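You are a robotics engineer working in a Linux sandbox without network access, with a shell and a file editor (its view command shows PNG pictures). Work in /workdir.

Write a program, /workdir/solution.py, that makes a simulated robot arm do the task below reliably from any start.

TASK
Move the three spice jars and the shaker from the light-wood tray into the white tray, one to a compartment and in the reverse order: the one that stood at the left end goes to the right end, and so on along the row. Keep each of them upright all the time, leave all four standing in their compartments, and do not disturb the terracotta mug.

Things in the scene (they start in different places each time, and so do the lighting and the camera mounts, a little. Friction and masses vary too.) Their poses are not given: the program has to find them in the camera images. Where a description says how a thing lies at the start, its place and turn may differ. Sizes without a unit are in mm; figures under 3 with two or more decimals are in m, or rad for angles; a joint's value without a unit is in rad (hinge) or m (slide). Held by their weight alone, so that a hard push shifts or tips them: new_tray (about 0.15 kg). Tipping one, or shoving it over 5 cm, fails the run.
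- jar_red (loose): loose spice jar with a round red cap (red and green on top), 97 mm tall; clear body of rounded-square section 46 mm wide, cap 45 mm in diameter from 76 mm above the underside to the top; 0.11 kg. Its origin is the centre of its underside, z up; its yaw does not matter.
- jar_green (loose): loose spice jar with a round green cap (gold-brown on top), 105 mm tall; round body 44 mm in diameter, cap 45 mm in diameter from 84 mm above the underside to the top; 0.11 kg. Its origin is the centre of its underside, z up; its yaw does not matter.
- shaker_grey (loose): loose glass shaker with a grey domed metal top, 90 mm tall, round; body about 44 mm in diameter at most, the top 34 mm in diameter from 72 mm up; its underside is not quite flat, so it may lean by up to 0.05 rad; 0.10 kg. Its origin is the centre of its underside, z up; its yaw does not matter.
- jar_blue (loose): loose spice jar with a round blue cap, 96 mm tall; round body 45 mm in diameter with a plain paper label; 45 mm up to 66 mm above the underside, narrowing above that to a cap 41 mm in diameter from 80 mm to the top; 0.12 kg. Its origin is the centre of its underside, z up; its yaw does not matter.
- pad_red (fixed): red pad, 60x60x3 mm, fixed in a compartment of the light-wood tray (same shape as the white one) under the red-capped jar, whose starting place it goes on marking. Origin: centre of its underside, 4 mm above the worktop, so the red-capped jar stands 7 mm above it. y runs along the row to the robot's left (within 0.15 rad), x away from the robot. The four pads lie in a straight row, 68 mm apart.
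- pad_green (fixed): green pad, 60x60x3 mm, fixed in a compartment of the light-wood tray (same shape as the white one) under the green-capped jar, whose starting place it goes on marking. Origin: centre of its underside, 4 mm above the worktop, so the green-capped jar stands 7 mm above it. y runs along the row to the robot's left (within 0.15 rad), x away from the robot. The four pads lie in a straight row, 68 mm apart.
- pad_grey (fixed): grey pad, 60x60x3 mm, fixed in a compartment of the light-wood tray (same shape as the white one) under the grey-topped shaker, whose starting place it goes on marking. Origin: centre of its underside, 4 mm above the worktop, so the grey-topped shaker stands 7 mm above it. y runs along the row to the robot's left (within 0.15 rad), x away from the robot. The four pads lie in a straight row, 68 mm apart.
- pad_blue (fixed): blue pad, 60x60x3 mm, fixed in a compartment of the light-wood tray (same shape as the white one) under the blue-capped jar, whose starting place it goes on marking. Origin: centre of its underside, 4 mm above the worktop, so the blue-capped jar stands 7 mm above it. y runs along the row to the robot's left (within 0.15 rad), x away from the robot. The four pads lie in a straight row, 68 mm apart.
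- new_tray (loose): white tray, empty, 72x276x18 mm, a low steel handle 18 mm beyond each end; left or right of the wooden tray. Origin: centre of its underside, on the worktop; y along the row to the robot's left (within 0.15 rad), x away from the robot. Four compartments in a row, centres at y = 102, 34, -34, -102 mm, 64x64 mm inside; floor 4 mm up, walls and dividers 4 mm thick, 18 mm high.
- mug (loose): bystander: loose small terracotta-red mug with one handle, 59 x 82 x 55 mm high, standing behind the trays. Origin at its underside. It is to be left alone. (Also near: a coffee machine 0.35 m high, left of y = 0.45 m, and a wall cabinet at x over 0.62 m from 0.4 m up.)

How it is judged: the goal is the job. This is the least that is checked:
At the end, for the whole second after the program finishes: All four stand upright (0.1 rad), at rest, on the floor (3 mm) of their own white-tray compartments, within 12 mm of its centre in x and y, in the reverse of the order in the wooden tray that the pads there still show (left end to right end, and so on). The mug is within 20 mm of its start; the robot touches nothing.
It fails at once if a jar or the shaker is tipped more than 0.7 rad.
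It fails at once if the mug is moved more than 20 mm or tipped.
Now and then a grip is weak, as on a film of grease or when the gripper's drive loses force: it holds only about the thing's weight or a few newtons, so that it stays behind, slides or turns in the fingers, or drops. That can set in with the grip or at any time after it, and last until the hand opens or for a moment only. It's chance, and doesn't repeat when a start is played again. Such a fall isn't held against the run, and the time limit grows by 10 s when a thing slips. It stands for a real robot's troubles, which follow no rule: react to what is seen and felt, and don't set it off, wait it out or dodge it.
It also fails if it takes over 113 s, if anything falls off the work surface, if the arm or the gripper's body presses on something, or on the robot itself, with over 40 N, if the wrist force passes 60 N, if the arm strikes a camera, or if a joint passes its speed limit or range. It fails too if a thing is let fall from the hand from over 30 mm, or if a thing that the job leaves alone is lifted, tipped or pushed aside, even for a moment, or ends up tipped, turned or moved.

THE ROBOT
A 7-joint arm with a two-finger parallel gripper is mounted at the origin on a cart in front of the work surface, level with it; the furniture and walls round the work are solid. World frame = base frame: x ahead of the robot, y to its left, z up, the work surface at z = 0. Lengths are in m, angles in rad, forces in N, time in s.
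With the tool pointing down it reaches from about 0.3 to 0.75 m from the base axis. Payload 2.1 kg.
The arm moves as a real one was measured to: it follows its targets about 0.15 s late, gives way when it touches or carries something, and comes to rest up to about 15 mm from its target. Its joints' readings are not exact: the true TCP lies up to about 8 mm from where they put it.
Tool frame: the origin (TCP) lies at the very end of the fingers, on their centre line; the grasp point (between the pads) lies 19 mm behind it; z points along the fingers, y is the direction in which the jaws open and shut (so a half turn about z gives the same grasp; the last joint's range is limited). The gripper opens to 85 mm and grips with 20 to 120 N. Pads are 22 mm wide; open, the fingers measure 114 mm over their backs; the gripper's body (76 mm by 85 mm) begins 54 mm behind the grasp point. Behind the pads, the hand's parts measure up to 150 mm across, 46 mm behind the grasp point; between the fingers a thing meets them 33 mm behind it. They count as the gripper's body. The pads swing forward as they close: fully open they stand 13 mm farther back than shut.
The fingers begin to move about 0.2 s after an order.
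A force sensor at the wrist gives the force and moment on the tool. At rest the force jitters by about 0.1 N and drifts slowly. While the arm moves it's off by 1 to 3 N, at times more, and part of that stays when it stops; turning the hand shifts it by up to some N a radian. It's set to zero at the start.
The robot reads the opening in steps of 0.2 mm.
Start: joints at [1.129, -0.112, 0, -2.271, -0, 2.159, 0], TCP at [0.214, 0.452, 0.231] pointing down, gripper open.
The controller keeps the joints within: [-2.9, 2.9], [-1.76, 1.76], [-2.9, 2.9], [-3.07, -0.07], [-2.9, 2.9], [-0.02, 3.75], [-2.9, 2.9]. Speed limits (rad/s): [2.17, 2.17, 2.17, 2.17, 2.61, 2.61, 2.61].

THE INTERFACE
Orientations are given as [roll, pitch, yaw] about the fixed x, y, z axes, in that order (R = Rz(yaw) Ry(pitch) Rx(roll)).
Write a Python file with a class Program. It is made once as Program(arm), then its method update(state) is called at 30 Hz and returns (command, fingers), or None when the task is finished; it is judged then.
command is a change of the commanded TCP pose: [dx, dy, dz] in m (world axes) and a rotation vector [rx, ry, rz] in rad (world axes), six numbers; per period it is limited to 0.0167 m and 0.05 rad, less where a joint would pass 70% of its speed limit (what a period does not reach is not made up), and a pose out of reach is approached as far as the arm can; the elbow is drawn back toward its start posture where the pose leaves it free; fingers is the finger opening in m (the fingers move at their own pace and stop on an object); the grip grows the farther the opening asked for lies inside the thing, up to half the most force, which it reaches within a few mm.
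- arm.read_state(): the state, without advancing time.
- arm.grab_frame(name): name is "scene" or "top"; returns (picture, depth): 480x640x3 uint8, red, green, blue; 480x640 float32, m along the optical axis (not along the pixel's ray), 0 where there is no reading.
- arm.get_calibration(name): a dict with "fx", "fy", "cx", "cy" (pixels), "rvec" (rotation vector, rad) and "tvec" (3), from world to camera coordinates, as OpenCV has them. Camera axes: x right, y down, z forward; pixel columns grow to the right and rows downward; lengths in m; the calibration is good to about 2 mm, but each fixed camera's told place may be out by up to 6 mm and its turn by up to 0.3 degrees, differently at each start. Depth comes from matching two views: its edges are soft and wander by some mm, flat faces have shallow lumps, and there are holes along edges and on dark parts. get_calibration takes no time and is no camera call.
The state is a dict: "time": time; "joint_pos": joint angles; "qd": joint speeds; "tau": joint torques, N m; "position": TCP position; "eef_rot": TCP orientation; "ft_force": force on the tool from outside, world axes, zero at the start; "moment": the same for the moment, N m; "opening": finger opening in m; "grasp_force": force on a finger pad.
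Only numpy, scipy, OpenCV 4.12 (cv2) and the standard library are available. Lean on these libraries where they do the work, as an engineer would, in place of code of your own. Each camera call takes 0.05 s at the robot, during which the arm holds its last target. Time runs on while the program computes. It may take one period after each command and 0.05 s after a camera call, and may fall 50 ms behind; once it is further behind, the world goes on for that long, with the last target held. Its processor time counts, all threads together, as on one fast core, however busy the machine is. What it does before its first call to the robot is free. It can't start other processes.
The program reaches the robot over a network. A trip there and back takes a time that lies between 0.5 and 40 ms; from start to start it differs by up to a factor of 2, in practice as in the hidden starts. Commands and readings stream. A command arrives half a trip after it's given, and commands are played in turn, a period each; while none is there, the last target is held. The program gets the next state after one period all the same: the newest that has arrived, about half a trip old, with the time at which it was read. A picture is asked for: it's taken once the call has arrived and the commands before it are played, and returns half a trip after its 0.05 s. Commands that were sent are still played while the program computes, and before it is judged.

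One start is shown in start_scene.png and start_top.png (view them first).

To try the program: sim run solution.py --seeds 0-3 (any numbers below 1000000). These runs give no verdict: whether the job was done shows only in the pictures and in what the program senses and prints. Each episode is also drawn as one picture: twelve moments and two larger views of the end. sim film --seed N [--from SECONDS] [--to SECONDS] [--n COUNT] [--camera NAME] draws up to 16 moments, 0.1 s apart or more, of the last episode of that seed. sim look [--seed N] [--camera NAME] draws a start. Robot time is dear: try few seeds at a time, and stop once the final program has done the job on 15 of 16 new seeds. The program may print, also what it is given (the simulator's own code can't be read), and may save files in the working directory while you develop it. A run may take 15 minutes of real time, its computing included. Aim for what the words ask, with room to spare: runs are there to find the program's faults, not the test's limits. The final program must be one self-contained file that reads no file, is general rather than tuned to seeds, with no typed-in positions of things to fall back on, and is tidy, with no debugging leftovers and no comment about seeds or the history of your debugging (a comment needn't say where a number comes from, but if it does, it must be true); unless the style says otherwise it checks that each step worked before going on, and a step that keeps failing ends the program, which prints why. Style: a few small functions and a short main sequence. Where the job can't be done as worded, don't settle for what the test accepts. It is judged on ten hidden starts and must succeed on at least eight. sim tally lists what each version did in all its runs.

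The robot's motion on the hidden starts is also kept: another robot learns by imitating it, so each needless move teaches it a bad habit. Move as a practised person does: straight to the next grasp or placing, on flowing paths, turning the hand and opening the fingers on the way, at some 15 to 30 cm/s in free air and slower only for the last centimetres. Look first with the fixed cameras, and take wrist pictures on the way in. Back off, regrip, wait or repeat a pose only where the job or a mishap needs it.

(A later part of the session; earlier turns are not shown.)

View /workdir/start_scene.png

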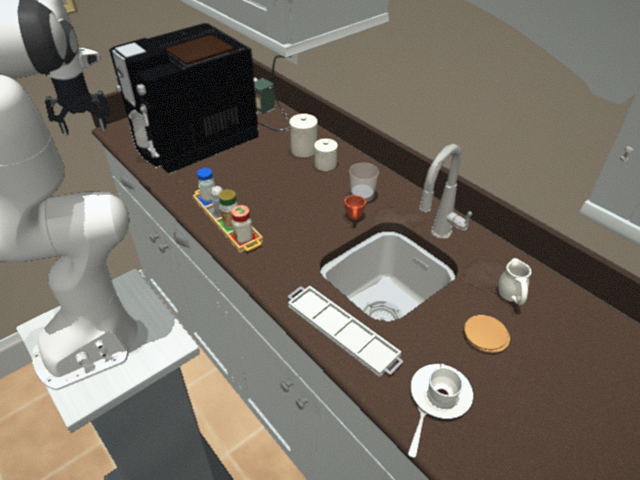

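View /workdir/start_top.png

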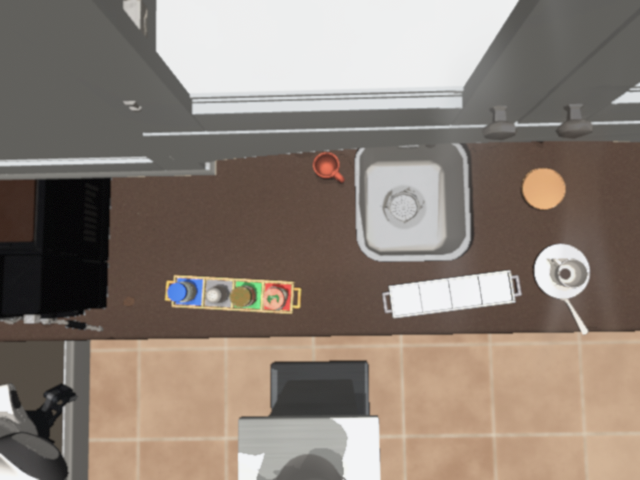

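```bash
cd /workdir; cat > p2.py <<'E'


class Kitchen:
    """What is known of the things' places, in the scene camera's frame."""

    def __init__(self, arm):
        top, self.scene = Camera(arm, "top"), Camera(arm, "scene")
        self.jars = find_jars(top)
        tray, self.tray_yaw = find_tray(top)
        shift = np.median([cap_shift(self.scene, jar, 0.02) for jar in self.jars if jar.name != "shaker"], axis=0)
        for jar in self.jars:
            jar.xy = jar.xy + shift
        row = self.jars[0].xy - self.jars[-1].xy
        self.row_yaw = np.arctan2(-row[0], row[1])
        # The handles blur the tray's ends in the slanted view, so only its long sides are used.
        across = turned([1, 0], self.tray_yaw)
        tray = tray + shift + across * (across @ tray_shift(self.scene, tray + shift, self.tray_yaw, 0.006))
        self.slots = tray + turned([[0, y] for y in SLOTS_Y], self.tray_yaw)

        points = top.cloud()
        below = points[..., 2] < -0.02
        brinks = top.on_plane(below & ~ndimage.binary_erosion(below), 0)
        tall = points[in_work_area(points, 0.035, 0.35)][:, :2]
        tall = tall[cKDTree([jar.xy for jar in self.jars]).query(tall)[0] > 0.06]
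        self.brinks, self.bystanders = cKDTree(brinks + shift), cKDTree(tall + shift)
        self.hand_sightings = []

    def sight_hand(self):
        self.scene.snap()
        state = self.scene.arm.read_state()
        offset = hand_offset(self.scene, state)
        if offset is not None:
            self.hand_sightings.append((state["position"][:2], offset))

    def tcp(self, xy, z):
        """The told TCP position at which the hand is seen at (xy, z); near sightings count most."""
        if not self.hand_sightings:
            return np.r_[xy, z]
        places, offsets = map(np.array, zip(*self.hand_sightings))
        return np.r_[xy, z] - np.average(offsets, axis=0, weights=np.exp(-(length(places - xy) / 0.25) ** 2))

    def relocate(self, jar):
        """Look for the jar standing anywhere in the work area, and note its place."""
        self.scene.snap()
        points = self.scene.cloud(np.r_[jar.xy, jar.top], 110)
        points = points[in_work_area(points, jar.height - 0.008, jar.height + 0.022)]
        others = cKDTree([other.xy for other in self.jars if other is not jar])
        points = points[(others.query(points[:, :2])[0] > 0.033) & (length(points[:, :2] - jar.xy) < 0.18)
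                        & (self.bystanders.query(points[:, :2], distance_upper_bound=0.02)[0] > 0.02)]
        cap = max(cKDTree(points).query_ball_point(points[::8], 0.03), key=len, default=[])
        if len(cap) < 25:
            raise Failure(f"the {jar.name} is not seen standing")
        jar.xy = points[cap, :2].mean(0)
        in_tray = length(self.slots - jar.xy).min() < 0.02
        jar.base = FLOOR_Z if in_tray else PAD_Z
        jar.xy = jar.xy + cap_shift(self.scene, jar, 0.006)

    def route(self, jar, goal):
        """Corners of a short low way round the other jars, over free worktop; None if there is none."""
        others = np.array([other.xy for other in self.jars if other is not jar])
        ends = np.array([jar.xy, goal])
        along = (goal - jar.xy) / length(goal - jar.xy)
        frame = np.array([along, turned(along, np.pi / 2)])
        clearance = np.minimum(PASSING_GAP, 0.97 * cKDTree(ends).query(others)[0])
        blocking = cKDTree(np.linspace(*ends, 100)).query(others)[0] < clearance
        if not blocking.any():
            return ends
        angles = np.linspace(0, 2 * np.pi, 24, endpoint=False)
        rings = others[blocking, None] + clearance[blocking, None, None] * np.c_[np.cos(angles), np.sin(angles)]
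        local = (np.vstack([ends, *rings]) - jar.xy) @ frame.T
        hull = np.array(sorted(local[ConvexHull(local).vertices], key=lambda corner: corner[0]))
        ways = []
        for side in (1, -1):
            corners = np.vstack([jar.xy, jar.xy + hull[side * hull[:, 1] > 1e-4] @ frame, goal])
            line = np.linspace(corners[:-1], corners[1:], 15).reshape(-1, 2)
            brink = self.brinks.query(line, distance_upper_bound=0.06)[0].min()
            if (brink > 0.02 and self.bystanders.query(line, distance_upper_bound=0.07)[0].min() > 0.06
                    and (cKDTree(line).query(others)[0] > 0.95 * clearance).all()):
                ways.append((length(np.diff(corners, axis=0)).sum() + 3 * max(0.06 - brink, 0), corners))
        return min(ways, key=lambda way: way[0])[1] if ways else None


# ---------------------------------------------------------------- moving

PERIOD = 1 / 30
LAG_STEPS = 6
FAST, NEAR, TOUCH = 0.28, 0.10, 0.03
OPEN = 0.080
CLEAR_Z = 0.140  # TCP height at which the fingers pass over every jar
CARRY_Z = 0.043  # height of a carried jar's underside: above the rims, yet little to fall
OVER_Z = 0.140  # the same when the jar has to pass over the others
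PASSING_GAP = 0.072  # between the centres of a carried jar and a standing one


class Mishap(Exception):
    """A step went wrong in a way that another try may mend."""


def pointing_down(yaw):
    """Tool orientation with the jaws closing across a row that is turned by yaw."""
    return Rotation.from_euler("xyz", [np.pi, 0, np.pi / 2 + yaw])


class Hand:
    """Follows goals (x, y, z, yaw) and trims away the error that joint friction leaves."""

    def __init__(self, state):
        self.state = state
        self.goal = np.r_[state["position"], state["eef_rot"][2] - np.pi / 2]
        self.sent = state["position"], pointing_down(self.goal[3])
        self.recent = deque([self.goal] * (LAG_STEPS + 2), maxlen=LAG_STEPS + 2)
        self.trim = np.zeros(6)
        self.fingers = OPEN
        self.held_width = None

    @property
    def error(self):
        return self.goal[:3] - self.state["position"]

    def step(self, goal, gain=2.5):
        if self.held_width and self.state["opening"] < self.held_width - 0.008:
            self.held_width = None
            raise Mishap("it slipped out of the fingers")
        due = np.mean(list(self.recent)[:5], axis=0)
        turn = pointing_down(due[3]) * Rotation.from_euler("xyz", self.state["eef_rot"]).inv()
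        error = np.r_[(due[:3] - self.state["position"]).clip(-0.006, 0.006), turn.as_rotvec().clip(-0.03, 0.03)]
        limit = np.repeat([0.02, 0.06], 3)
        self.trim = (self.trim + gain * PERIOD * error).clip(-limit, limit)
        self.goal = np.array(goal)
        self.recent.append(self.goal)
        position = self.goal[:3] + self.trim[:3]
        rotation = Rotation.from_rotvec(self.trim[3:]) * pointing_down(self.goal[3])
        command = np.r_[position - self.sent[0], (rotation * self.sent[1].inv()).as_rotvec()]
        self.sent = position, rotation
        return command, self.fingers

    def glide(self, legs, yaw=None, blend=0.4):
        """Flow through (position, speed) legs with rounded corners, turning on the way."""
        corners = np.array([self.goal[:3]] + [position for position, _ in legs])
        spans = length(np.diff(corners, axis=0)) + 1e-6
        times = np.r_[0, np.cumsum(spans / [speed for _, speed in legs])]
        progress = np.r_[0, np.cumsum(length(np.diff(corners[:, :2], axis=0)) + 0.1 * spans)]
        turn = 0 if yaw is None else yaw - self.goal[3]
        corners = np.c_[corners, self.goal[3] + turn * progress / progress[-1]]
        ticks = np.arange(-blend / 2, times[-1] + blend / 2 + PERIOD, PERIOD)
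        path = np.column_stack([np.interp(ticks, times, column) for column in corners.T])
        window = np.hanning(2 * round(blend / 2 / PERIOD) + 1)
        for goal in ndimage.convolve1d(path, window / window.sum(), axis=0, mode="nearest")[2:-1]:
            yield self.step(goal)

    def hold(self, seconds, until=lambda: False, gain=2.5):
        """Keep the goal until a condition is met; returns whether it was met in time."""
        for _ in range(round(seconds / PERIOD)):
            if until():
                return True
            yield self.step(self.goal, gain)
        return False

    def settle(self, level, upright):
        yield from self.hold(1.5, lambda: length(self.error[:2]) < level and abs(self.error[2]) < upright)


def reach_for(hand, kitchen, jar):
    """Bring the open fingers round the jar's cap."""
    x, y, z = hand.goal[:3]
    legs = [(kitchen.tcp(jar.xy, CLEAR_Z), FAST), (kitchen.tcp(jar.xy, jar.top + 0.005), NEAR)]
    if y > COFFEE_MACHINE_Y - 0.05:
        legs.insert(0, (np.array([x + 0.05, COFFEE_MACHINE_Y - 0.11, z - 0.02]), FAST))
    yield from hand.glide(legs, kitchen.row_yaw)
    kitchen.sight_hand()
    free = hand.state["ft_force"][2]
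    for command in hand.glide([(kitchen.tcp(jar.xy, jar.top - jar.grip_depth), NEAR)], blend=0.3):
        yield command
        if hand.state["ft_force"][2] > free + 8:
            raise Mishap("the fingers met something on the way down")
    yield from hand.settle(0.003, 0.008)


def grip(hand, jar):
    width = 2 * jar.radius
    hand.fingers = width - 0.016
    yield from hand.hold(1.5, lambda: hand.state["opening"] < width + 0.008)
    yield from hand.hold(0.8, lambda: hand.state["grasp_force"] > 20, gain=0)
    if not -0.008 < hand.state["opening"] - width < 0.012:
        raise Mishap("the fingers did not close on the cap")
    hand.held_width = min(hand.state["opening"], width)


def carry(hand, kitchen, jar, slot):
    """Lift the jar straight out and bring it over its compartment."""
    hang = jar.height - jar.grip_depth
    corners, z = kitchen.route(jar, slot), CARRY_Z
    if corners is None:
        corners, z = [jar.xy, slot], OVER_Z
    legs = [(np.r_[hand.goal[:2], kitchen.tcp(jar.xy, z + hang)[2]], NEAR)]
    legs += [(kitchen.tcp(b, z + hang), FAST if length(b - a) > 0.06 else 0.6 * FAST)
             for a, b in zip(corners, corners[1:])]
    legs += [(kitchen.tcp(slot, RIM_Z + 0.015 + hang), NEAR)]
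    yield from hand.glide(legs, kitchen.tray_yaw)
    yield from hand.settle(0.004, 0.01)


def set_down(hand, kitchen, jar, slot):
    """Centre the jar on its compartment and lower it until the floor bears it."""
    hang = jar.height - jar.grip_depth
    kitchen.sight_hand()
    floor = kitchen.tcp(slot, FLOOR_Z + hang)
    yield from hand.glide([(floor + [0, 0, 0.02], NEAR / 2)], blend=0.2)
    yield from hand.settle(0.0025, 0.01)
    forces = deque([hand.state["ft_force"][2]], maxlen=20)
    while hand.state["ft_force"][2] < np.median(forces) + 2.5:
        if hand.goal[2] < floor[2] - 0.02:
            raise Mishap("no floor was felt")
        forces.append(hand.state["ft_force"][2])
        yield hand.step(hand.goal - [0, 0, TOUCH * PERIOD, 0])
    print("touch", (hand.state["position"] - floor) * 1000)
    yield hand.step(hand.goal - [0, 0, hand.error[2] * 0.7, 0], gain=0)


def let_go(hand, kitchen, jar):
    """Open the fingers and rise clear of all jars."""
    hand.held_width, hand.fingers = None, OPEN
    if not (yield from hand.hold(1.5, lambda: hand.state["opening"] > 2 * jar.radius + 0.008, gain=0)):
        raise Failure("the fingers do not open")
    yield from hand.glide([(np.r_[hand.goal[:2], max(hand.goal[2], CLEAR_Z + 0.005)], 0.6 * FAST)], blend=0.3)


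def transfer(hand, kitchen, jar, slot):
    """Move one jar to its compartment, trying again from wherever a mishap leaves it."""
    for _ in range(4):
        try:
            yield from reach_for(hand, kitchen, jar)
            yield from grip(hand, jar)
            yield from carry(hand, kitchen, jar, slot)
            yield from set_down(hand, kitchen, jar, slot)
        except Mishap as mishap:
            print(f"{jar.name}: {mishap}")
        jar.xy = hand.state["position"][:2]
        yield from let_go(hand, kitchen, jar)
        kitchen.relocate(jar)
        print(jar.name, hand.state["time"], (jar.xy - slot) * 1000)
        if abs(turned(jar.xy - slot, -kitchen.tray_yaw)).max() < 0.011:
            return
    raise Failure(f"the {jar.name} is still not in its compartment after four tries")


class Program:
    def __init__(self, arm):
        self.hand = Hand(arm.read_state())
        self.steps = self.run(arm)

    def run(self, arm):
        kitchen = Kitchen(arm)
        for jar, slot in zip(kitchen.jars, kitchen.slots):
            yield from transfer(self.hand, kitchen, jar, slot)
        print("all four stand in the white tray")

    def update(self, state):
        self.hand.state = state
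        try:
            return next(self.steps, None)
        except Failure as failure:
            print(f"stopped: {failure}")
            return None
E
python3 - <<'E'
s=open('p1.py').read()
s=s.replace('''    return axes[:2, :2] @ fit.x
''','''    # The height comes from the seam between the black body and the white wrist.
    view = (scene.origin - state["position"]) @ axes
    back, angle = np.meshgrid(np.arange(-0.014, 0.0141, 0.0005) + SEAM_BACK,
                              np.arctan2(view[1], view[0]) + np.linspace(-0.7, 0.7, 15))
    wall = np.dstack([fit.x[0] + 0.042 * np.cos(angle), fit.x[1] + 0.042 * np.sin(angle), -back])
    brightness = scene.colours(wall @ axes.T + state["position"]).mean((0, 2))
    seam = back[0, ndimage.gaussian_filter1d(brightness, 3, order=1).argmax()]
    return axes @ np.r_[fit.x, SEAM_BACK - seam]
''').replace("COFFEE_MACHINE_Y = 0.45\n","COFFEE_MACHINE_Y = 0.45\nSEAM_BACK = 0.172  # from the TCP back to the white wrist's lower edge\n").replace("Seen less told level position","Seen less told position")
open('solution.py','w').write(s+open('p2.py').read())
E
cat > tail.py <<'E'

import pickle
np.set_printoptions(precision=1,suppress=True)
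_P=Program; _ho=hand_offset; _K=Kitchen; DBG={'off':[],'log':[],'fr':[]}
def hand_offset(sc,st):
    o=_ho(sc,st); DBG['off'].append((st,o,len(DBG['fr'])-1)); return o
class Kitchen(_K):
    def __init__(s,a):
        _K.__init__(s,a); DBG['jars']=[(j.name,j.xy) for j in s.jars]; DBG['slots']=s.slots
class Spy:
    def __init__(s,a): s.a=a; s.read_state=a.read_state; s.get_calibration=a.get_calibration
    def grab_frame(s,n):
        f=s.a.grab_frame(n); DBG['fr'].append((n,f,s.a.read_state())); return f
class Program(_P):
    def __init__(s,a): s.a=Spy(a); _P.__init__(s,s.a); s.end=None
    def away(s):
        h=s.hand; h.held_width=None
        yield from h.glide([(np.r_[h.goal[:2],.2],.3),(np.array([.25,.3*(-1 if DBG['slots'][0,1]>-.1 else 1),.22]),.35)])
        yield from h.hold(.3); s.a.grab_frame('top'); s.a.grab_frame('scene')
        DBG['cal']={n:s.a.get_calibration(n) for n in('top','scene')}
        n='data/r_%.4f.pkl'%abs(DBG['cal']['top']['tvec'][0]*1000); pickle.dump(DBG,open(n,'wb')); print('FILE',n)
    def update(s,st):
        if s.end is None:
            r=_P.update(s,st)
            if r is not None:
                g=s.steps;ph=[]
                while g is not None: ph.append(g.gi_code.co_name); g=g.gi_yieldfrom
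                DBG['log'].append((st,s.hand.goal,s.hand.trim,'/'.join(ph[2:]),r)); return r
            print('END',round(st['time'],1)); s.end=s.away()
        s.hand.state=st; return next(s.end,None)
E
cat > ev.py <<'E'
import pickle,sys
from solution import *
np.set_printoptions(precision=1,suppress=True,linewidth=200)
class A:
    def __init__(s,D,k): s.D=D;s.k=k
    def grab_frame(s,n): return s.D['fr'][s.k][1]
    def get_calibration(s,n): return s.D['cal'][n]
def load(i): return pickle.load(open(f'data/r{i}.pkl','rb'))
def ev(i):
    D=load(i);a=A(D,0);top=Camera(a,'top');xy,yaw=find_tray(top);n0=[j.name for j in find_jars(top)]
    a.k=-2;top.snap()
    try: J=find_jars(top)[::-1]
    except Failure as e: print('  EVAL',i,'FAIL',e);return
    ts=tray_shift(top,xy,yaw,.008)
    for j in J: j.base=FLOOR_Z;j.xy=j.xy+cap_shift(top,j,.004)
    E=np.array([turned(j.xy-xy-ts,-yaw)-[0,y] for j,y in zip(J,SLOTS_Y)])*1e3
    print('  EVAL',i,'order',[j.name for j in J]==n0,'tray y %.2f'%xy[1],'moved',ts*1e3,*[j.name[0]+str(e) for j,e in zip(J,E)],'max %.1f'%abs(E).max())
if __name__=='__main__':
    for i in sys.argv[1:]: ev(i)
E
cat > go.py <<'E'
import subprocess,sys,re,os
open('dbg.py','w').write(open('solution.py').read()+open('tail.py').read()+(open(sys.argv[2]).read() if len(sys.argv)>2 else ''))
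o=subprocess.run(['sim','run','dbg.py','--seeds',sys.argv[1]],capture_output=True,text=True);print(o.stderr)
from ev import ev
for l in o.stdout.splitlines():
    m=re.match(r'seed (\d+):',l)
    if m: s=m[1]
    if 'FILE' in l: os.rename(l.split()[-1],f'data/r{s}.pkl');ev(s)
    else: print(l)
E
cat > lg.py <<'E'
from ev import *
D=load(sys.argv[1]);a,b,k=map(float,sys.argv[2:5])
for st,g,tr,ph,r in D['log'][::int(k)]:
    if a<st['time']<b: print('%.2f %-22s'%(st['time'],ph),g[:3]*1e3,(st['position']-g[:3])*1e3,((Rotation.from_euler('xyz',st['eef_rot'])*pointing_down(g[3]).inv()).as_rotvec()*1e3).astype(int),'F',st['ft_force'],'M',(st['moment']*1e3).astype(int),'%.1f %.1f'%(st['opening']*1e3,st['grasp_force']))
for st,o,_ in D['off']: print(round(st['time'],1),st['position']*1e3,o*1e3)
E
python3 go.py 1-2; python3 lg.py 2 0 14 2
```

```text

seed 1: ran (41.23 s, 0.2 s of it while the program computed)
  peaks (forces smoothed over 0.04 s; joint_speed as a share of its limit): {'wrist_N': 8.23, 'joint_speed': 0.43}
  printed:
    touch [-0.2  0.2 -5.6]
    green jar 9.2833 [-3.7 -4.1]
    touch [-0.9 -0.2 -4.9]
    red jar 17.875 [-1.8 -7.1]
    touch [ 0.2 -0.6 -3.7]
    blue jar 26.9333 [ 0.3 -6.8]
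    touch [ 0.5 -1.9 -3.2]
    shaker 37.0167 [  0.6 -10.7]
    all four stand in the white tray
    END 37.0
  EVAL 1 order True tray y 0.21 moved [0. 0.] g[-1.5  1.3] r[-0.4 -2. ] b[ 0.8 -4.5] s[-1.6 -8.3] max 8.3
seed 2: ran (36.53 s, 0.18 s of it while the program computed)
  peaks (forces smoothed over 0.04 s; joint_speed as a share of its limit): {'wrist_N': 8.51, 'joint_speed': 0.33}
  printed:
    touch [-0.7  0.6  4. ]
    shaker 8.9167 [ 0.2 -1.5]
    touch [ 1.3 -0.9 -0.8]
    red jar 18.0083 [2.  0.2]
    touch [ 0.9 -0.4 -3.7]
    blue jar 26.3333 [ 1.  -1.3]
    touch [ 0.1  0.  -2. ]
    green jar 32.925 [-0.7 -0.4]
    all four stand in the white tray
    END 32.9
  EVAL 2 order True tray y -0.18 moved [0.5 0.5] s[-1.7 -2.3] r[ 3.1 -1.3] b[ 1.7 -2.4] g[ 0.3 -3.2] max 3.2
seed 1 drawn, picture: /workdir/pics/film_10_1.png
seed 2 drawn, picture: /workdir/pics/film_10_2.png
2 run
0.28 reach_for/glide        [214.5 450.2 229.7] [-0.7  1.7  0.3] [-2  1 -1] F [-0.2 -0.1 -0.2] M [ 1  0 -7] 85.5 0.0
0.35 reach_for/glide        [217.  444.5 228.7] [-3.3  7.4  1.3] [-2  1 -7] F [ 0.1 -0.2 -0. ] M [ 4  7 -1] 85.5 0.0
0.42 reach_for/glide        [222.  433.4 226.7] [-8.2 18.5  3.3] [ -2   1 -18] F [0.  0.1 0. ] M [20 14  0] 85.5 0.0
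0.48 reach_for/glide        [228.8 418.2 224. ] [-14.6  32.7   5.3] [ -3   1 -35] F [-0.7  1.2  0.6] M [114  94   1] 80.2 0.0
0.55 reach_for/glide        [236.3 401.4 221. ] [-19.6  44.9   5.7] [ -8   4 -50] F [-1.4  2.3  1.1] M [242 157  -2] 80.0 0.0
0.62 reach_for/glide        [243.8 384.6 218. ] [-21.4  51.6   4.6] [-17  10 -61] F [-1.7  2.7 -0.1] M [268 149   1] 80.0 0.0
0.68 reach_for/glide        [251.5 368.  214.9] [-20.1  52.3   3.4] [-26  15 -67] F [-0.   1.7  0.3] M [193  31  -9] 80.0 0.0
0.75 reach_for/glide        [260.5 352.9 211.4] [-18.7  48.3   3.5] [-33  21 -72] F [ 0.8  0.1 -0.9] M [ 90 -65  -5] 80.0 0.0
0.82 reach_for/glide        [272.  340.7 207.1] [-20.3  41.    5.6] [-34  24 -74] F [ 1.1 -0.1  1.1] M [  32 -123   -9] 80.0 0.0
0.88 reach_for/glide        [286.3 331.6 201.9] [-26.2  31.8   9.5] [-29  24 -73] F [ 1.7 -1.   0.6] M [-39 -84   3] 80.0 0.0
0.95 reach_for/glide        [302.2 324.4 196.1] [-34.5  23.   14.1] [-20  21 -71] F [-0.3 -0.8  0.6] M [-103   -9    4] 80.0 0.0
1.02 reach_for/glide        [318.6 317.8 190.1] [-42.4  17.1  18.4] [ -7  15 -67] F [-0.4 -1.2  1.2] M [-129   62    4] 80.0 0.0
1.08 reach_for/glide        [335.  311.1 184.2] [-48.4  14.5  21.7] [  6   7 -62] F [-0.7 -1.8  0.4] M [-118   84    1] 80.0 0.0
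1.15 reach_for/glide        [351.4 304.5 178.2] [-52.4  13.8  24. ] [ 18   0 -58] F [-1.  -1.1  1.5] M [-89  67   5] 80.0 0.0
1.22 reach_for/glide        [367.8 297.8 172.3] [-55.   14.1  25.2] [ 27  -4 -55] F [-1.  -0.7  1.1] M [-22  26   1] 80.0 0.0
1.28 reach_for/glide        [384.2 291.2 166.4] [-56.9  14.1  24.5] [ 33 -10 -52] F [-0.6 -1.7  0.2] M [-78  71   3] 80.0 0.0
1.35 reach_for/glide        [400.6 284.6 160.4] [-57.6  13.9  23.2] [ 32 -14 -49] F [-1.5 -0.6 -1.2] M [-99  84   8] 80.0 0.0
1.42 reach_for/glide        [417.  277.9 154.5] [-56.9  13.9  22.3] [ 27 -19 -46] F [ 0.4 -1.2 -2.4] M [-77  78   0] 80.0 0.0
1.48 reach_for/glide        [432.8 271.5 148.5] [-54.8  14.   21.6] [ 19 -23 -42] F [ 0.6 -0.4 -1.4] M [-69  36   2] 80.0 0.0
1.55 reach_for/glide        [445.6 266.3 142.4] [-49.9  13.6  21.3] [ 11 -24 -37] F [ 0.2  0.5 -0.8] M [-29  33  -1] 80.0 0.0
1.62 reach_for/glide        [453.5 263.1 136.1] [-40.5  11.5  21. ] [  5 -22 -29] F [ 0.8  0.3 -0.7] M [-26   1   4] 80.0 0.0
1.68 reach_for/glide        [456.5 261.9 129.6] [-27.4   7.9  20.6] [  0 -18 -17] F [ 0.9 -0.5 -0.4] M [-39 -94   1] 80.0 0.0
1.75 reach_for/glide        [457.  261.7 122.9] [-14.5   4.1  19.6] [ -5 -12  -6] F [ 1.6 -1.3 -0. ] M [ -56 -175   -8] 80.0 0.0
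1.82 reach_for/glide        [457.  261.7 116.3] [-5.5  1.6 17.9] [-11  -5   0] F [ 2.4  0.  -0.7] M [ -79 -209    1] 80.0 0.0
1.88 reach_for/glide        [457.  261.7 110.1] [-1.2  1.1 15.3] [-16   0   5] F [ 1.7 -0.6  0.6] M [ -67 -191    4] 80.0 0.0
1.95 reach_for/glide        [457.  261.7 105.5] [-0.6  2.4 11.6] [-18   5   8] F [-0.   0.1 -0.5] M [ -2 -94   3] 80.0 0.0
2.02 reach_for/glide        [457.  261.7 102.9] [-1.5  4.4  7. ] [-19   8  10] F [-0.6  0.8 -0.7] M [ 45 -13   3] 80.0 0.0
2.08 reach_for/glide        [457.  261.7 102.1] [-1.9  5.9  2.7] [-19   9  12] F [-0.2  0.5 -0.9] M [69  2  2] 80.0 0.0
2.15 reach_for/glide        [457.  261.7 102. ] [-1.3  6.3 -0.3] [-17   9  11] F [-0.4  0.2 -0.9] M [57 -9  5] 80.0 0.0
2.27 reach_for              [457.1 261.7 101.6] [ 1.1  4.7 -0.8] [-12   7   8] F [0.1 0.  0.3] M [  9 -32  -1] 80.0 0.0
2.33 reach_for              [457.5 261.7  99.1] [2.1 3.4 1.8] [-10   6   6] F [0.1 0.1 0.3] M [-29 -58  -1] 80.0 0.0
2.40 reach_for              [458.6 261.7  93.8] [1.9 2.6 7.2] [-8  5  4] F [ 0.2 -0.1  0.3] M [-26 -58   2] 80.0 0.0
2.47 reach_for              [459.9 261.6  87.3] [ 1.   2.5 13.6] [-6  5  3] F [ 0.3 -0.1  0.1] M [ -9 -48  -1] 80.0 0.0
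2.53 reach_for              [461.1 261.6  80.7] [-0.6  2.6 19.1] [-3  5  2] F [0.3 0.5 0.6] M [ 20 -47   5] 80.0 0.0
2.60 reach_for              [462.4 261.5  74.3] [-2.6  2.3 22.7] [0 4 2] F [0.2 0.1 1.2] M [  8 -24  -3] 80.0 0.0
2.67 reach_for              [463.3 261.5  69.4] [-4.4  1.5 22.4] [1 4 1] F [-0.9  0.1  0.5] M [-18  -5   0] 80.0 0.0
2.73 reach_for              [463.7 261.5  67.6] [-4.8  0.4 17.4] [2 3 1] F [ 0.7  0.4 -0.6] M [-33   4   2] 80.0 0.0
2.80 reach_for              [463.7 261.5  67.4] [-4.3 -0.4 10.1] [2 2 1] F [-0.6 -0.2 -1. ] M [-49  -5   5] 80.0 0.0
2.87 reach_for/settle/hold  [463.7 261.5  67.4] [-3.4 -1.   3.5] [1 1 0] F [-0.3  0.1 -0.7] M [-42 -32   5] 80.0 0.0
2.93 reach_for/settle/hold  [463.7 261.5  67.4] [-2.7 -1.4 -1.2] [0 0 0] F [-0.   0.3 -1.5] M [-42 -26   3] 80.0 0.0
3.00 grip/hold              [463.7 261.5  67.4] [-2.3 -1.1 -3.2] [ 1 -1  0] F [ 0.3 -0.3 -0.7] M [-34 -17  -2] 80.0 0.0
3.07 grip/hold              [463.7 261.5  67.4] [-1.9 -0.5 -3.1] [ 2 -2  0] F [-0.2 -0.1 -0.3] M [-28   5  -7] 80.0 0.0
3.13 grip/hold              [463.7 261.5  67.4] [-0.7  0.4 -2.2] [ 4 -3  0] F [0.2 0.1 0.1] M [-21 -16   5] 80.0 0.0
3.20 grip/hold              [463.7 261.5  67.4] [ 0.4  1.3 -1.3] [ 6 -5  0] F [ 0.1 -0.1  0.2] M [ -7 -30  -4] 76.5 0.0
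3.27 grip/hold              [463.7 261.5  67.4] [ 1.2  1.8 -0.7] [ 8 -6  0] F [ 0.1 -0.1  0.2] M [-18 -25  -1] 67.4 0.0
3.33 grip/hold              [463.7 261.5  67.4] [ 1.6  2.1 -0.4] [ 9 -6  0] F [ 0.3 -0.1  0.4] M [-28 -19  -8] 57.9 0.0
3.40 grip/hold              [463.7 261.5  67.4] [ 1.7  2.2 -0.5] [10 -6  0] F [ 0.3 -0.2  0.1] M [-37 -16  -2] 47.7 0.0
3.47 grip/hold              [463.7 261.5  67.4] [ 1.7  2.3 -0.5] [11 -5  0] F [ 0.2 -0.3  0.6] M [-56 -14  -8] 37.4 0.2
3.53 carry/glide            [463.7 261.5  67.7] [2.7 3.  0.4] [13 -7 -1] F [1.8 0.4 0.8] M [  56 -229   -9] 31.5 58.2
3.60 carry/glide            [463.7 261.5  69. ] [ 2.8  3.3 -0.7] [14 -7 -1] F [-0.1 -0.3 -0.6] M [-84  12   3] 31.5 58.2
3.67 carry/glide            [463.7 261.5  72.3] [ 2.7  3.5 -4.1] [15 -6 -1] F [ 0.1 -0.4 -0.5] M [-63  33   0] 31.5 58.2
3.73 carry/glide            [463.7 261.5  77.7] [ 2.5  3.6 -9.5] [15 -6 -1] F [ 0.1 -0.3 -0.5] M [-43   4  -3] 31.5 58.2
3.80 carry/glide            [463.7 261.5  84.1] [  2.6   3.5 -16. ] [15 -6  0] F [ 0.1 -0.  -0.5] M [-54  18  -4] 31.5 58.2
3.87 carry/glide            [463.8 261.4  90.7] [  3.2   3.5 -21.6] [15 -8  2] F [-0.1 -0.3 -1.1] M [-75  30   0] 31.5 58.2
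3.93 carry/glide            [465.  260.9  96.6] [  3.1   4.2 -24.4] [ 15 -12   6] F [ 0.4  0.2 -1.6] M [-49 -13   2] 31.5 58.2
4.00 carry/glide            [468.9 259.4 100.8] [  0.    6.1 -23. ] [ 14 -13  11] F [ 0.6  0.8 -1.7] M [-38  -4  -2] 31.5 58.2
4.07 carry/glide            [475.9 256.3 102.9] [ -6.4   9.1 -17.4] [ 14 -12  14] F [ 0.9  0.1 -1.7] M [-6 11  8] 31.5 58.2
4.13 carry/glide            [485.  251.6 103.4] [-14.5  12.8  -9.6] [ 14 -11  15] F [-1.   0.3 -0.6] M [31 73  1] 31.5 58.2
4.20 carry/glide            [494.1 245.5 103.4] [-21.1  16.3  -2.1] [ 13 -10  12] F [-1.3  1.2  0.4] M [ 60 114  15] 31.5 58.2
4.27 carry/glide            [502.1 238.  103.4] [-24.3  19.1   3.2] [ 12 -10   3] F [0.  0.9 0.1] M [ 61 108  12] 31.5 58.2
4.33 carry/glide            [508.6 229.3 103.4] [-24.3  21.1   6.2] [ 10 -10  -7] F [ 0.7  0.8 -0.4] M [41 15 -5] 31.5 58.2
4.40 carry/glide            [513.5 219.5 103.4] [-22.1  22.5   7.2] [  7 -10 -15] F [-0.5  0.5 -0.3] M [5 4 0] 31.5 58.2
4.47 carry/glide            [516.8 208.3 103.4] [-18.2  24.4   6.7] [  5  -8 -19] F [-0.4  1.1 -0.1] M [ -1 -19  -5] 31.5 58.2
4.53 carry/glide            [518.9 195.1 103.4] [-13.7  27.9   4.8] [  2  -6 -21] F [-0.6  0.3  0.1] M [-12 -64  -3] 31.5 58.2
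4.60 carry/glide            [520.4 179.2 103.4] [-9.5 33.7  2.2] [ -1  -3 -20] F [ 0.9  0.1 -0.4] M [-24 -89   0] 31.3 59.5
4.67 carry/glide            [521.7 161.6 103.4] [-6.6 40.6 -0.4] [ -4   0 -17] F [ 0.9  1.1 -0.1] M [ 72 -66  -1] 31.3 59.5
4.73 carry/glide            [522.7 143.9 103.4] [-4.  46.1 -2.3] [ -7   2 -15] F [ 0.7  0.8 -0.2] M [108   6  -2] 31.3 59.5
4.80 carry/glide            [522.9 127.9 103.4] [-0.1 47.6 -3. ] [ -9   5 -12] F [ 0.1  1.7 -0.7] M [132  25  -5] 31.3 59.5
4.87 carry/glide            [521.7 113.2 103.4] [ 5.1 45.6 -3.7] [-11   7  -9] F [ 0.8  0.8 -0.6] M [  75 -100    0] 31.3 59.5
4.93 carry/glide            [519.2  98.1 103.4] [10.3 42.7 -4.9] [-13  10  -8] F [ 0.2 -0.1 -1.3] M [ -20 -153   -8] 31.3 59.5
5.00 carry/glide            [515.7  81.4 103.4] [14.1 42.2 -5.9] [-15  15  -6] F [ 0.4 -0.7 -3.1] M [ -73 -159    0] 31.3 59.5
5.07 carry/glide            [511.7  63.4 103.4] [16.  44.7 -6.3] [-15  20  -5] F [ 0.8 -0.2 -1.7] M [ -29 -162    0] 31.3 59.5
5.13 carry/glide            [507.5  45.3 103.4] [15.9 48.3 -5.9] [-13  25  -3] F [ 0.3 -0.2 -1.3] M [  51 -139   -6] 31.3 59.5
5.20 carry/glide            [503.3  27.1 103.4] [14.4 51.4 -4.8] [-11  30  -2] F [ 0.6  0.8 -2.2] M [  96 -118   -7] 31.3 59.5
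5.27 carry/glide            [499.1   8.9 103.4] [12.1 52.7 -3.2] [-9 35 -1] F [ 0.8  1.  -0.7] M [  79 -106   -8] 31.3 59.5
5.33 carry/glide            [494.8  -9.3 103.4] [ 9.7 52.6 -1.2] [-6 37 -1] F [ 0.1  0.8 -1.7] M [ 25 -72   0] 31.3 59.5
5.40 carry/glide            [490.6 -27.5 103.4] [ 8.1 51.9  0.7] [-2 35 -1] F [-0.2  1.4 -0.5] M [-17 -74   0] 31.3 59.5
5.47 carry/glide            [486.3 -45.6 103.4] [ 7.  51.3  2.1] [ 0 30 -1] F [-0.2 -0.4 -0.6] M [-46 -67  -1] 31.3 59.5
5.53 carry/glide            [482.1 -63.8 103.4] [ 6.3 51.3  2.9] [ 3 25 -1] F [-1.1  0.1 -0.3] M [-52 -39   0] 31.3 59.5
5.60 carry/glide            [477.8 -82.  103.4] [ 6.  51.8  3.2] [ 6 19 -1] F [-0.2  1.1 -0.1] M [-49 -32   0] 31.3 59.5
5.67 carry/glide            [ 473.6 -100.2  103.4] [ 6.2 52.8  2.9] [ 7 13 -1] F [ 0.3 -0.3 -1.6] M [-36 -31  -1] 31.3 59.5
5.73 carry/glide            [ 469.4 -118.4  103.4] [ 6.7 53.9  2.4] [8 8 0] F [ 0.6 -0.6 -0.6] M [-18 -25  -7] 31.3 59.5
5.80 carry/glide            [ 465.1 -136.5  103.4] [ 7.4 54.7  1.8] [7 3 0] F [ 0.4  0.3 -1.1] M [-15 -14  -3] 31.3 59.5
5.87 carry/glide            [ 460.9 -154.7  103.4] [ 8.2 55.2  1.4] [6 0 0] F [-0.3 -1.5 -1. ] M [-19 -33  -7] 31.3 59.5
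5.93 carry/glide            [ 456.6 -172.9  103.4] [ 8.7 55.4  1.4] [ 5 -2  1] F [-0.4 -1.3 -1.9] M [-20 -28  -5] 31.3 59.5
6.00 carry/glide            [ 452.4 -191.1  103.4] [ 8.8 55.5  1.7] [ 4 -4  2] F [ 0.2 -0.2 -1.1] M [-30 -33   1] 31.3 59.5
6.07 carry/glide            [ 448.1 -209.2  103.4] [ 8.1 55.6  2. ] [ 2 -7  3] F [-0.7  0.2  0.1] M [-33 -36  -6] 31.3 59.5
6.13 carry/glide            [ 443.9 -227.4  103.4] [ 6.8 56.1  2.4] [ 0 -9  4] F [-0.1 -0.2 -1.2] M [-29   6 -11] 31.3 59.5
6.20 carry/glide            [ 439.7 -245.4  103.4] [ 5.6 56.5  3.4] [  0 -11   5] F [ 0.5  0.9 -1.4] M [ 7 49 -2] 31.3 59.5
6.27 carry/glide            [ 435.9 -261.7  102.7] [ 4.9 54.7  5.4] [ -4 -14   7] F [-0.2 -1.4 -0.7] M [-1 63  5] 31.3 59.5
6.33 carry/glide            [ 433.2 -273.3  100.5] [ 4.1 48.2  8.5] [ -7 -18   8] F [-0.1  0.7 -0.9] M [-16  58   1] 31.3 59.5
6.40 carry/glide            [ 431.8 -279.2   97.5] [ 2.5 36.5 11.8] [-10 -21   7] F [-0.8 -0.9 -0.4] M [-90  58   1] 31.3 59.5
6.47 carry/glide            [ 431.4 -280.7   94.8] [ 0.4 22.5 13.2] [-11 -22   7] F [ 0.1 -0.5  0.4] M [-192   82   -2] 31.3 59.5
6.53 carry/glide            [ 431.4 -280.8   93.6] [-1.5 10.9 11.3] [-11 -19   6] F [ 1.  -2.4 -0. ] M [-275   96    2] 31.3 59.5
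6.60 carry/glide            [ 431.4 -280.8   93.4] [-2.1  4.8  6.8] [-10 -13   6] F [-1.3 -2.8 -0.8] M [-279  125    0] 31.3 59.5
6.67 set_down/glide         [ 431.4 -280.9   93.3] [-0.9  3.9  1.9] [-8 -6  7] F [-0.9 -1.5 -1.7] M [-142   73   -7] 31.3 59.5
6.78 set_down/glide         [ 431.5 -281.4   91.7] [ 3.8  7.3 -2.4] [-6  1 15] F [ 1.   0.4 -1.7] M [ 43 -64  -2] 31.3 59.5
6.85 set_down/glide         [ 431.5 -282.4   88.7] [ 5.7  8.8 -0.5] [-6  2 17] F [ 0.9  0.5 -0.8] M [ 54 -78   3] 31.3 59.5
6.92 set_down/glide         [ 431.6 -283.4   85.6] [6.4 8.8 2.5] [-7  1 16] F [ 0.7  0.5 -0.4] M [ 32 -87   1] 31.3 59.5
6.98 set_down/glide         [ 431.6 -284.1   83.5] [5.4 7.4 4.4] [-6  1 11] F [ 0.7  0.1 -0. ] M [  1 -68  -5] 31.3 59.5
7.05 set_down/glide         [ 431.6 -284.2   83.1] [3.5 5.2 4.1] [-4  1  6] F [ 0.1  0.2 -0.4] M [-31 -24  -8] 31.3 59.5
7.12 set_down/settle/hold   [ 431.6 -284.2   83.1] [1.3 2.9 2.7] [-2  3  1] F [ 0.4 -0.  -0.5] M [-62  14   0] 31.3 59.5
7.18 set_down               [ 431.6 -284.2   81.1] [-0.5  1.4  3.3] [ 0  5 -1] F [-0.5 -0.3 -0.6] M [-79  29   6] 31.3 59.5
7.25 set_down               [ 431.6 -284.2   79.1] [-1.3  0.7  4.4] [ 1  6 -3] F [-0.7 -0.3 -0.9] M [-82  14   1] 31.3 59.5
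7.32 set_down               [ 431.6 -284.2   77.1] [-1.3  0.9  5.7] [ 3  6 -3] F [-0.8 -0.3 -0.6] M [-70 -15   1] 31.3 59.5
7.38 set_down               [ 431.6 -284.2   75.1] [-1.3  1.7  6.6] [ 5  7 -3] F [ 0.1  0.2 -0.7] M [-52 -28   5] 31.3 59.5
7.45 set_down               [ 431.6 -284.2   73.1] [-1.6  2.6  7.1] [ 7  9 -2] F [ 0.1 -0.  -0.6] M [-35 -30  -3] 31.3 59.5
7.52 set_down               [ 431.6 -284.2   71.1] [-1.9  3.2  7.2] [ 9 11 -2] F [ 0.3  0.2 -0.9] M [-25 -16  -5] 31.3 59.5
7.58 set_down               [ 431.6 -284.2   69.1] [-1.9  3.2  7.1] [10 11 -1] F [ 0.3  0.1 -0.2] M [-31 -27   3] 31.3 59.5
7.65 set_down               [ 431.6 -284.2   67.1] [-1.7  2.7  6.9] [ 9 10 -1] F [-0.2 -0.3 -0.7] M [-45 -18  -2] 31.3 59.5
7.72 set_down               [ 431.6 -284.2   65.1] [-1.4  2.   6.5] [ 7  9 -1] F [ 0.2 -0.1 -1.3] M [-52 -15   6] 31.3 59.5
7.78 set_down               [ 431.6 -284.2   63.1] [-1.1  1.3  6.1] [6 8 0] F [-0.7  0.2 -1. ] M [-54 -19   5] 31.3 59.5
7.85 set_down               [ 431.6 -284.2   65.5] [-0.7  0.6  1.5] [4 6 0] F [-6.4  2.6 19.7] M [ 648 1858   10] 31.3 62.4
7.92 let_go/hold            [ 431.6 -284.2   65.5] [0.2 0.1 1.7] [4 3 0] F [-1.1  0.2  3.4] M [ 78 268   3] 31.3 60.0
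7.98 let_go/hold            [ 431.6 -284.2   65.5] [ 0.8 -0.1  1.7] [4 1 0] F [-0.5  0.1  2.7] M [ 27 193  -6] 31.3 59.9
8.05 let_go/hold            [ 431.6 -284.2   65.5] [ 1.  -0.2  1.7] [ 4  0 -1] F [-0.6  0.2  2.8] M [  7 247   6] 31.3 59.9
8.12 let_go/hold            [ 431.6 -284.2   65.5] [ 1.2 -0.1  1.6] [ 5  0 -1] F [-0.1  0.3  0.4] M [-29  28   1] 34.7 0.0
8.18 let_go/glide           [ 431.6 -284.2   65.7] [1.4 0.1 1.1] [ 6  0 -1] F [ 0.  -0.4  0.3] M [-43   1   0] 44.5 0.0
8.25 let_go/glide           [ 431.6 -284.2   67.7] [ 1.6  0.4 -1.2] [ 7 -1 -1] F [-0.1  0.2  0.1] M [-55  -2  -1] 54.2 0.0
8.32 let_go/glide           [ 431.6 -284.2   74.6] [ 1.8  0.5 -8.3] [ 7 -2 -1] F [ 0.   0.1 -0.1] M [-41   6   0] 63.9 0.0
8.38 let_go/glide           [ 431.6 -284.2   85.1] [  2.    0.6 -18.8] [ 8 -3 -1] F [-0.3  0.  -0. ] M [-33  22   5] 73.3 0.0
8.45 let_go/glide           [ 431.6 -284.2   96.3] [  3.   -0.1 -29.2] [ 7 -5 -2] F [ 0.3 -0.2 -1.3] M [-20  74   5] 79.8 0.0
8.52 let_go/glide           [ 431.6 -284.2  107.5] [  5.8  -2.  -36.8] [  3 -12   0] F [-0.3 -0.3 -1.4] M [-21  57  -4] 80.0 0.0
8.58 let_go/glide           [ 431.6 -284.2  118.7] [  9.8  -4.8 -40.6] [ -4 -23   3] F [ 0.6 -0.6 -2.4] M [-81 -15  -7] 80.0 0.0
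8.65 let_go/glide           [ 431.6 -284.2  129.9] [ 12.3  -6.4 -41.1] [ -9 -30   9] F [ 0.8 -0.5 -1. ] M [-69  -8  -9] 80.0 0.0
8.72 let_go/glide           [ 431.6 -284.2  139.4] [ 13.   -6.5 -37.8] [ -9 -32  16] F [ 0.8 -0.3 -1.6] M [-53  12  -4] 80.0 0.0
8.78 let_go/glide           [ 431.6 -284.2  144.2] [ 12.5  -5.7 -28.3] [ -6 -32  20] F [ 0.3 -0.6 -0.3] M [-50  28  -3] 80.0 0.0
8.85 let_go/glide           [ 431.6 -284.2  145. ] [ 11.2  -4.1 -15. ] [ -3 -30  21] F [-0.3 -0.2  1.2] M [-45  29  -4] 80.0 0.0
8.92 reach_for/glide        [ 431.6 -284.1  145. ] [ 9.4 -2.1 -3.3] [  0 -28  20] F [ 0.  -0.1  1.4] M [-24  25  -2] 80.0 0.0
9.04 reach_for/glide        [ 431.7 -282.4  145. ] [ 5.6 -0.7  6.8] [  3 -20  15] F [-0.3  0.1  1.4] M [ 3 69  3] 80.0 0.0
9.11 reach_for/glide        [ 432.1 -276.   144.8] [ 4.1 -6.4  6.4] [  4 -15  13] F [-0.  -0.1  0.4] M [-58   4  -1] 80.0 0.0
9.18 reach_for/glide        [ 432.7 -263.7  144.5] [  2.2 -17.8   4.7] [  5 -10  11] F [ 0.2 -0.7 -0.2] M [-109   22   -1] 80.0 0.0
9.24 reach_for/glide        [ 433.6 -246.9  144.2] [  0.3 -32.1   2.8] [ 6 -4  9] F [ 0.1 -1.2 -0.5] M [-225   59    4] 80.0 0.0
9.31 reach_for/glide        [ 434.5 -228.3  143.8] [ -0.7 -44.1   0.2] [9 2 6] F [-0.3 -2.   0.5] M [-281   65    9] 80.0 0.0
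9.38 reach_for/glide        [ 435.5 -209.7  143.4] [ -0.3 -51.1  -2.9] [12 10  5] F [-0.1 -2.3  0.3] M [-299   19   18] 80.0 0.0
9.44 reach_for/glide        [ 436.4 -191.   142.9] [  0.7 -52.8  -5.6] [16 19  4] F [ 1.3 -1.5 -0.3] M [-227  -36    5] 80.0 0.0
9.51 reach_for/glide        [ 437.4 -172.4  142.5] [  1.9 -51.2  -6.7] [18 26  4] F [-0.2 -2.  -1.4] M [-116  -80    3] 80.0 0.0
9.57 reach_for/glide        [ 438.4 -153.8  142.1] [  2.3 -48.7  -6.2] [18 31  5] F [ 1.6 -1.  -1.2] M [ -51 -121   -5] 80.0 0.0
9.64 reach_for/glide        [ 439.3 -135.1  141.7] [  1.5 -47.   -4.4] [16 33  5] F [ 1.7 -1.2 -0.4] M [ -15 -125   -7] 80.0 0.0
9.71 reach_for/glide        [ 440.3 -116.5  141.3] [ -0.6 -46.6  -2. ] [14 34  5] F [ 1.7 -1.   0. ] M [-28 -99  -5] 80.0 0.0
9.78 reach_for/glide        [441.2 -97.9 140.9] [ -3.5 -47.3   0.3] [12 34  3] F [-0.1 -0.9 -0.2] M [-44 -49   0] 80.0 0.0
9.84 reach_for/glide        [442.2 -79.2 140.5] [ -6.  -48.7   2.3] [ 8 31  2] F [-0.  -0.6  0. ] M [-61 -27   3] 80.0 0.0
9.91 reach_for/glide        [443.2 -60.6 140.1] [ -7.8 -50.1   3.7] [ 3 27  2] F [ 0.  -1.2  0.3] M [-65 -20   0] 80.0 0.0
9.97 reach_for/glide        [444.1 -41.9 139.7] [ -8.8 -51.3   4.3] [-1 22  2] F [ 0.3 -1.1  1.1] M [-39 -10   2] 80.0 0.0
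10.04 reach_for/glide        [445.1 -23.3 139.3] [ -9.1 -52.4   4.4] [-6 16  2] F [-0.2  0.5  0.9] M [-23 -10  -1] 80.0 0.0
10.11 reach_for/glide        [446.   -4.7 138.8] [ -9.  -53.5   4.1] [-11  11   3] F [ 0.1 -0.8 -0.1] M [-10  -9  -5] 80.0 0.0
10.18 reach_for/glide        [447.   14.  138.4] [ -8.4 -54.7   3.6] [-15   6   4] F [-0.1 -0.1  0.2] M [-10 -14   6] 80.0 0.0
10.24 reach_for/glide        [448.   32.6 138. ] [ -7.9 -55.9   3.2] [-18   2   5] F [-0.7 -1.4  0.1] M [-5 -4  0] 80.0 0.0
10.31 reach_for/glide        [448.9  51.2 137.6] [ -7.5 -57.2   3.5] [-21  -1   5] F [ 1.  -0.7 -0.8] M [ -1 -31  -2] 80.0 0.0
10.38 reach_for/glide        [449.9  69.9 137.2] [ -7.5 -58.4   4.1] [-23  -5   6] F [-0.5 -0.6  0.4] M [ -8 -35  -1] 80.0 0.0
10.44 reach_for/glide        [450.9  88.5 136.8] [ -8.1 -59.1   4.5] [-24 -10   5] F [ 0.3 -0.1  0.1] M [  0 -17   1] 80.0 0.0
10.51 reach_for/glide        [451.8 107.2 136.4] [ -9.2 -59.7   4.7] [-23 -15   5] F [0.1 0.1 0.3] M [ 0 28  4] 80.0 0.0
10.57 reach_for/glide        [452.8 125.8 136. ] [ -9.9 -60.    4.9] [-22 -18   5] F [-0.2  0.3 -0.9] M [-1 53 -3] 80.0 0.0
10.64 reach_for/glide        [453.7 144.4 135.6] [ -9.8 -60.2   5.3] [-19 -20   4] F [ 0.4  0.1 -1. ] M [-2 48  9] 80.0 0.0
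10.71 reach_for/glide        [454.7 162.8 135.1] [ -9.  -59.8   5.6] [-16 -22   3] F [0.8 1.  0. ] M [-11  41   0] 80.0 0.0
10.78 reach_for/glide        [455.5 179.  133.8] [ -7.6 -56.9   6.4] [-11 -23   1] F [ 0.4 -0.   0. ] M [-20  24  -1] 80.0 0.0
10.84 reach_for/glide        [456.1 190.2 130.9] [ -5.8 -48.7   8.5] [ -4 -23   0] F [-0.3 -0.9 -0. ] M [-7 19 -1] 80.0 0.0
10.91 reach_for/glide        [456.4 195.6 126.1] [ -4.  -35.   11.9] [  2 -21  -2] F [0.1 0.2 1. ] M [58  0 -6] 80.0 0.0
10.97 reach_for/glide        [456.4 197.  119.9] [ -2.6 -19.7  15.6] [ 10 -17  -5] F [0.3 2.2 1.4] M [173 -14  -3] 80.0 0.0
11.04 reach_for/glide        [456.5 197.  113.5] [-2.  -8.2 17.8] [15 -9 -7] F [0.2 2.4 1. ] M [226 -13  -1] 80.0 0.0
11.11 reach_for/glide        [456.5 197.  108.2] [-2.1 -2.9 16.9] [15  1 -9] F [-1.1  2.1  1.2] M [162   1   1] 80.0 0.0
11.18 reach_for/glide        [456.5 197.  104.9] [-1.7 -2.6 12.7] [ 14  10 -11] F [-0.1  1.1  0.2] M [ 50 -19  -7] 80.0 0.0
11.24 reach_for/glide        [456.5 197.  103.6] [-0.8 -4.7  6.4] [ 11  16 -12] F [-0.1 -0.4  0. ] M [-59 -48   5] 80.0 0.0
11.31 reach_for/glide        [456.5 197.  103.4] [ 0.3 -6.5  0.3] [  9  19 -12] F [-0.1 -1.  -0.5] M [-120  -79   -7] 80.0 0.0
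11.43 reach_for              [456.5 197.  103. ] [ 1.9 -5.8 -4.6] [  7  19 -10] F [ 0.3 -0.2 -0.6] M [-90 -87   0] 80.0 0.0
11.49 reach_for              [456.5 196.9 100.5] [ 2.2 -3.7 -1.8] [ 6 17 -8] F [-0.2 -0.5 -0.4] M [-50 -24  -1] 80.0 0.0
11.56 reach_for              [456.7 196.6  95. ] [ 2.6 -1.3  4.5] [ 5 14 -6] F [0.2 0.2 0.2] M [  1 -60   0] 80.0 0.0
11.62 reach_for              [456.9 196.3  88.4] [ 2.4  0.5 11.4] [ 4 12 -5] F [ 0.3  0.5 -0.4] M [  8 -28   0] 80.0 0.0
11.69 reach_for              [457.1 196.   82. ] [ 2.3  1.2 17.4] [ 1 10 -3] F [ 0.1 -0.   0.6] M [ 18 -23  -4] 80.0 0.0
11.76 reach_for              [457.3 195.8  77.5] [ 2.2  1.1 19.8] [ 0  7 -2] F [0.8 0.8 1.4] M [ 11 -57  -2] 80.0 0.0
11.82 reach_for              [457.3 195.7  75.9] [ 1.7  0.3 16.6] [-2  6 -2] F [ 0.1 -0.4  1. ] M [  0 -41  -1] 80.0 0.0
11.89 reach_for              [457.3 195.7  75.8] [ 1.  -0.6 10.2] [-3  5 -1] F [-0.1 -0.5  0.1] M [-26 -15   8] 80.0 0.0
11.96 grip/hold              [457.3 195.7  75.8] [ 0.5 -1.1  4. ] [-3  5 -1] F [-0.   0.1 -0. ] M [-36   1   1] 80.0 0.0
12.03 grip/hold              [457.3 195.7  75.8] [ 0.6 -0.9 -0.3] [-2  5 -1] F [ 0.4 -0.1 -1. ] M [-14 -43  -1] 80.0 0.0
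12.09 grip/hold              [457.3 195.7  75.8] [ 1.  -0.5 -2.3] [-1  4  0] F [ 0.1 -0.  -0.8] M [-20 -32   1] 80.0 0.0
12.16 grip/hold              [457.3 195.7  75.8] [ 1.4 -0.1 -2.5] [-1  2  0] F [ 0.1  0.2 -0.1] M [-26 -27   0] 76.5 0.0
12.22 grip/hold              [457.3 195.7  75.8] [ 1.8  0.4 -2.4] [-1  0  0] F [ 0.5 -0.2  0. ] M [ -3 -25   0] 67.4 0.0
12.29 grip/hold              [457.3 195.7  75.8] [ 1.9  0.7 -2.4] [-1  0  1] F [ 0.2  0.1 -0.2] M [ -3 -26   5] 57.9 0.0
12.36 grip/hold              [457.3 195.7  75.8] [ 2.1  0.9 -2.4] [-1 -1  1] F [-2.1 -0.3  6. ] M [-119  577  -35] 47.7 8.9
12.43 carry/glide            [457.3 195.7  76.1] [ 3.3  1.1 -0.6] [-1 -6  2] F [ 0.2  0.3 -0.3] M [ 11 -63  -8] 44.5 59.8
12.49 carry/glide            [457.3 195.7  77.4] [ 3.4  1.  -1.7] [-2 -6  2] F [ 0.4 -0.3 -1.6] M [ 15 -30  -2] 44.5 59.8
12.56 carry/glide            [457.3 195.7  80.7] [ 2.9  0.5 -5.5] [-3 -5  2] F [-0.1 -0.2 -1.1] M [-24  12  -3] 44.5 59.8
12.62 carry/glide            [457.3 195.7  86.1] [  2.7   0.2 -11.1] [-4 -5  2] F [-0.2 -0.3 -1.4] M [-24  20  -4] 44.5 59.8
12.69 carry/glide            [457.3 195.7  92.5] [  2.9   0.1 -17.4] [-4 -6  2] F [-0.1 -0.4 -1.5] M [-7  8  0] 44.5 59.8
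12.76 carry/glide            [457.4 195.7  99.1] [  3.6   0.2 -22.4] [-4 -9  2] F [-0.1 -0.3 -1.8] M [-26  39  -1] 44.5 59.8
12.82 carry/glide            [458.7 195.3 105. ] [  4.3   1.  -24.4] [ -2 -17   1] F [-0.2  0.5 -1.6] M [-43  50   7] 44.5 59.8
12.89 carry/glide            [462.6 194.  109.2] [  2.5   3.1 -22.5] [  0 -26   0] F [ 0.1  1.1 -2. ] M [ 14 -37  -3] 44.5 59.8
12.96 carry/glide            [469.8 191.3 111.3] [ -3.9   5.7 -17.2] [  1 -30  -4] F [ 0.7  0.2 -1.3] M [24 23  8] 44.5 59.8
13.03 carry/glide            [479.2 187.3 111.8] [-12.8   8.6  -9.8] [  0 -32 -10] F [-0.8  0.8 -0.6] M [ 56 130  11] 44.5 59.8
13.09 carry/glide            [488.8 181.9 111.8] [-20.5  11.4  -2.4] [ -1 -33 -16] F [-1.   0.9 -0.5] M [ 83 188  -5] 44.5 59.8
13.16 carry/glide            [497.6 175.3 111.8] [-24.8  14.    3.4] [ -2 -34 -20] F [-0.4  0.6 -0.1] M [ 81 174   3] 44.5 59.8
13.22 carry/glide            [505.2 167.4 111.8] [-26.   16.2   7.1] [ -3 -33 -22] F [-0.5  0.6 -0.7] M [ 53 110   1] 44.5 59.8
13.29 carry/glide            [511.4 158.3 111.8] [-24.9  18.4   8.9] [ -4 -30 -22] F [ 0.2  1.2 -0.2] M [27 71  2] 44.5 59.8
13.36 carry/glide            [516.  148.4 111.8] [-22.   20.8   8.7] [ -5 -26 -20] F [ 0.1  0.6 -1. ] M [30 31  0] 44.5 59.8
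13.43 carry/glide            [519.  137.8 111.8] [-17.5  23.3   6.8] [ -5 -20 -17] F [ 0.   0.1 -0.8] M [24 -1 -5] 44.5 59.8
13.49 carry/glide            [520.2 126.7 111.8] [-12.   25.7   4. ] [ -5 -14 -14] F [ 0.6  0.7 -1.2] M [ 24 -45   2] 44.5 59.8
13.56 carry/glide            [519.8 114.6 111.8] [-6.  28.5  1. ] [ -5  -7 -12] F [ 0.8  0.5 -1.3] M [ 14 -76  -4] 44.5 59.8
13.62 carry/glide            [518.  100.5 111.7] [-0.2 32.9 -1.6] [-6  0 -9] F [ 0.9 -0.5 -0.8] M [  11 -108   -1] 44.5 59.8
13.69 carry/glide            [515.4  84.1 111.7] [ 4.6 39.  -3.6] [-6  4 -6] F [ 1.1  0.3 -1.6] M [  50 -119   -4] 44.5 59.8
13.76 carry/glide            [512.2  66.2 111.7] [ 8.8 45.5 -4.4] [-6  9 -4] F [-0.1  0.2 -1.5] M [66  1  1] 44.5 59.8
13.82 carry/glide            [508.7  47.9 111.7] [13.4 50.7 -4.9] [-6 14 -2] F [ 0.7  0.3 -1.3] M [ 147 -119   -7] 44.5 59.8
13.89 carry/glide            [504.6  29.7 111.6] [17.2 53.1 -5.7] [-7 18 -1] F [ 0.5  1.7 -0.8] M [ 145 -186   -2] 44.5 59.8
13.96 carry/glide            [500.2  11.6 111.6] [19.1 52.5 -6.4] [-7 23  0] F [ 0.8  1.5 -1. ] M [  62 -159   -6] 44.5 59.8
2.2 [457.3 267.  100.7] [-6.7  0.2  5.6]
6.7 [ 432.4 -275.8   92.1] [-6.9  3.7  7. ]
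11.4 [458.  190.5  99.1] [-8.5  2.9  6.7]
15.8 [ 442.8 -214.3  100.9] [-7.6  3.5  6.9]
20.0 [452.4 119.   98.4] [-9.  -0.1  8.6]
24.0 [ 449.  -146.2   97.1] [-5.5  4.6  4.5]
27.8 [433.4  54.1 114.2] [-8.2  3.5  8.9]
30.7 [460.  -78.3  99.6] [-6.6  2.6  6.1]
```

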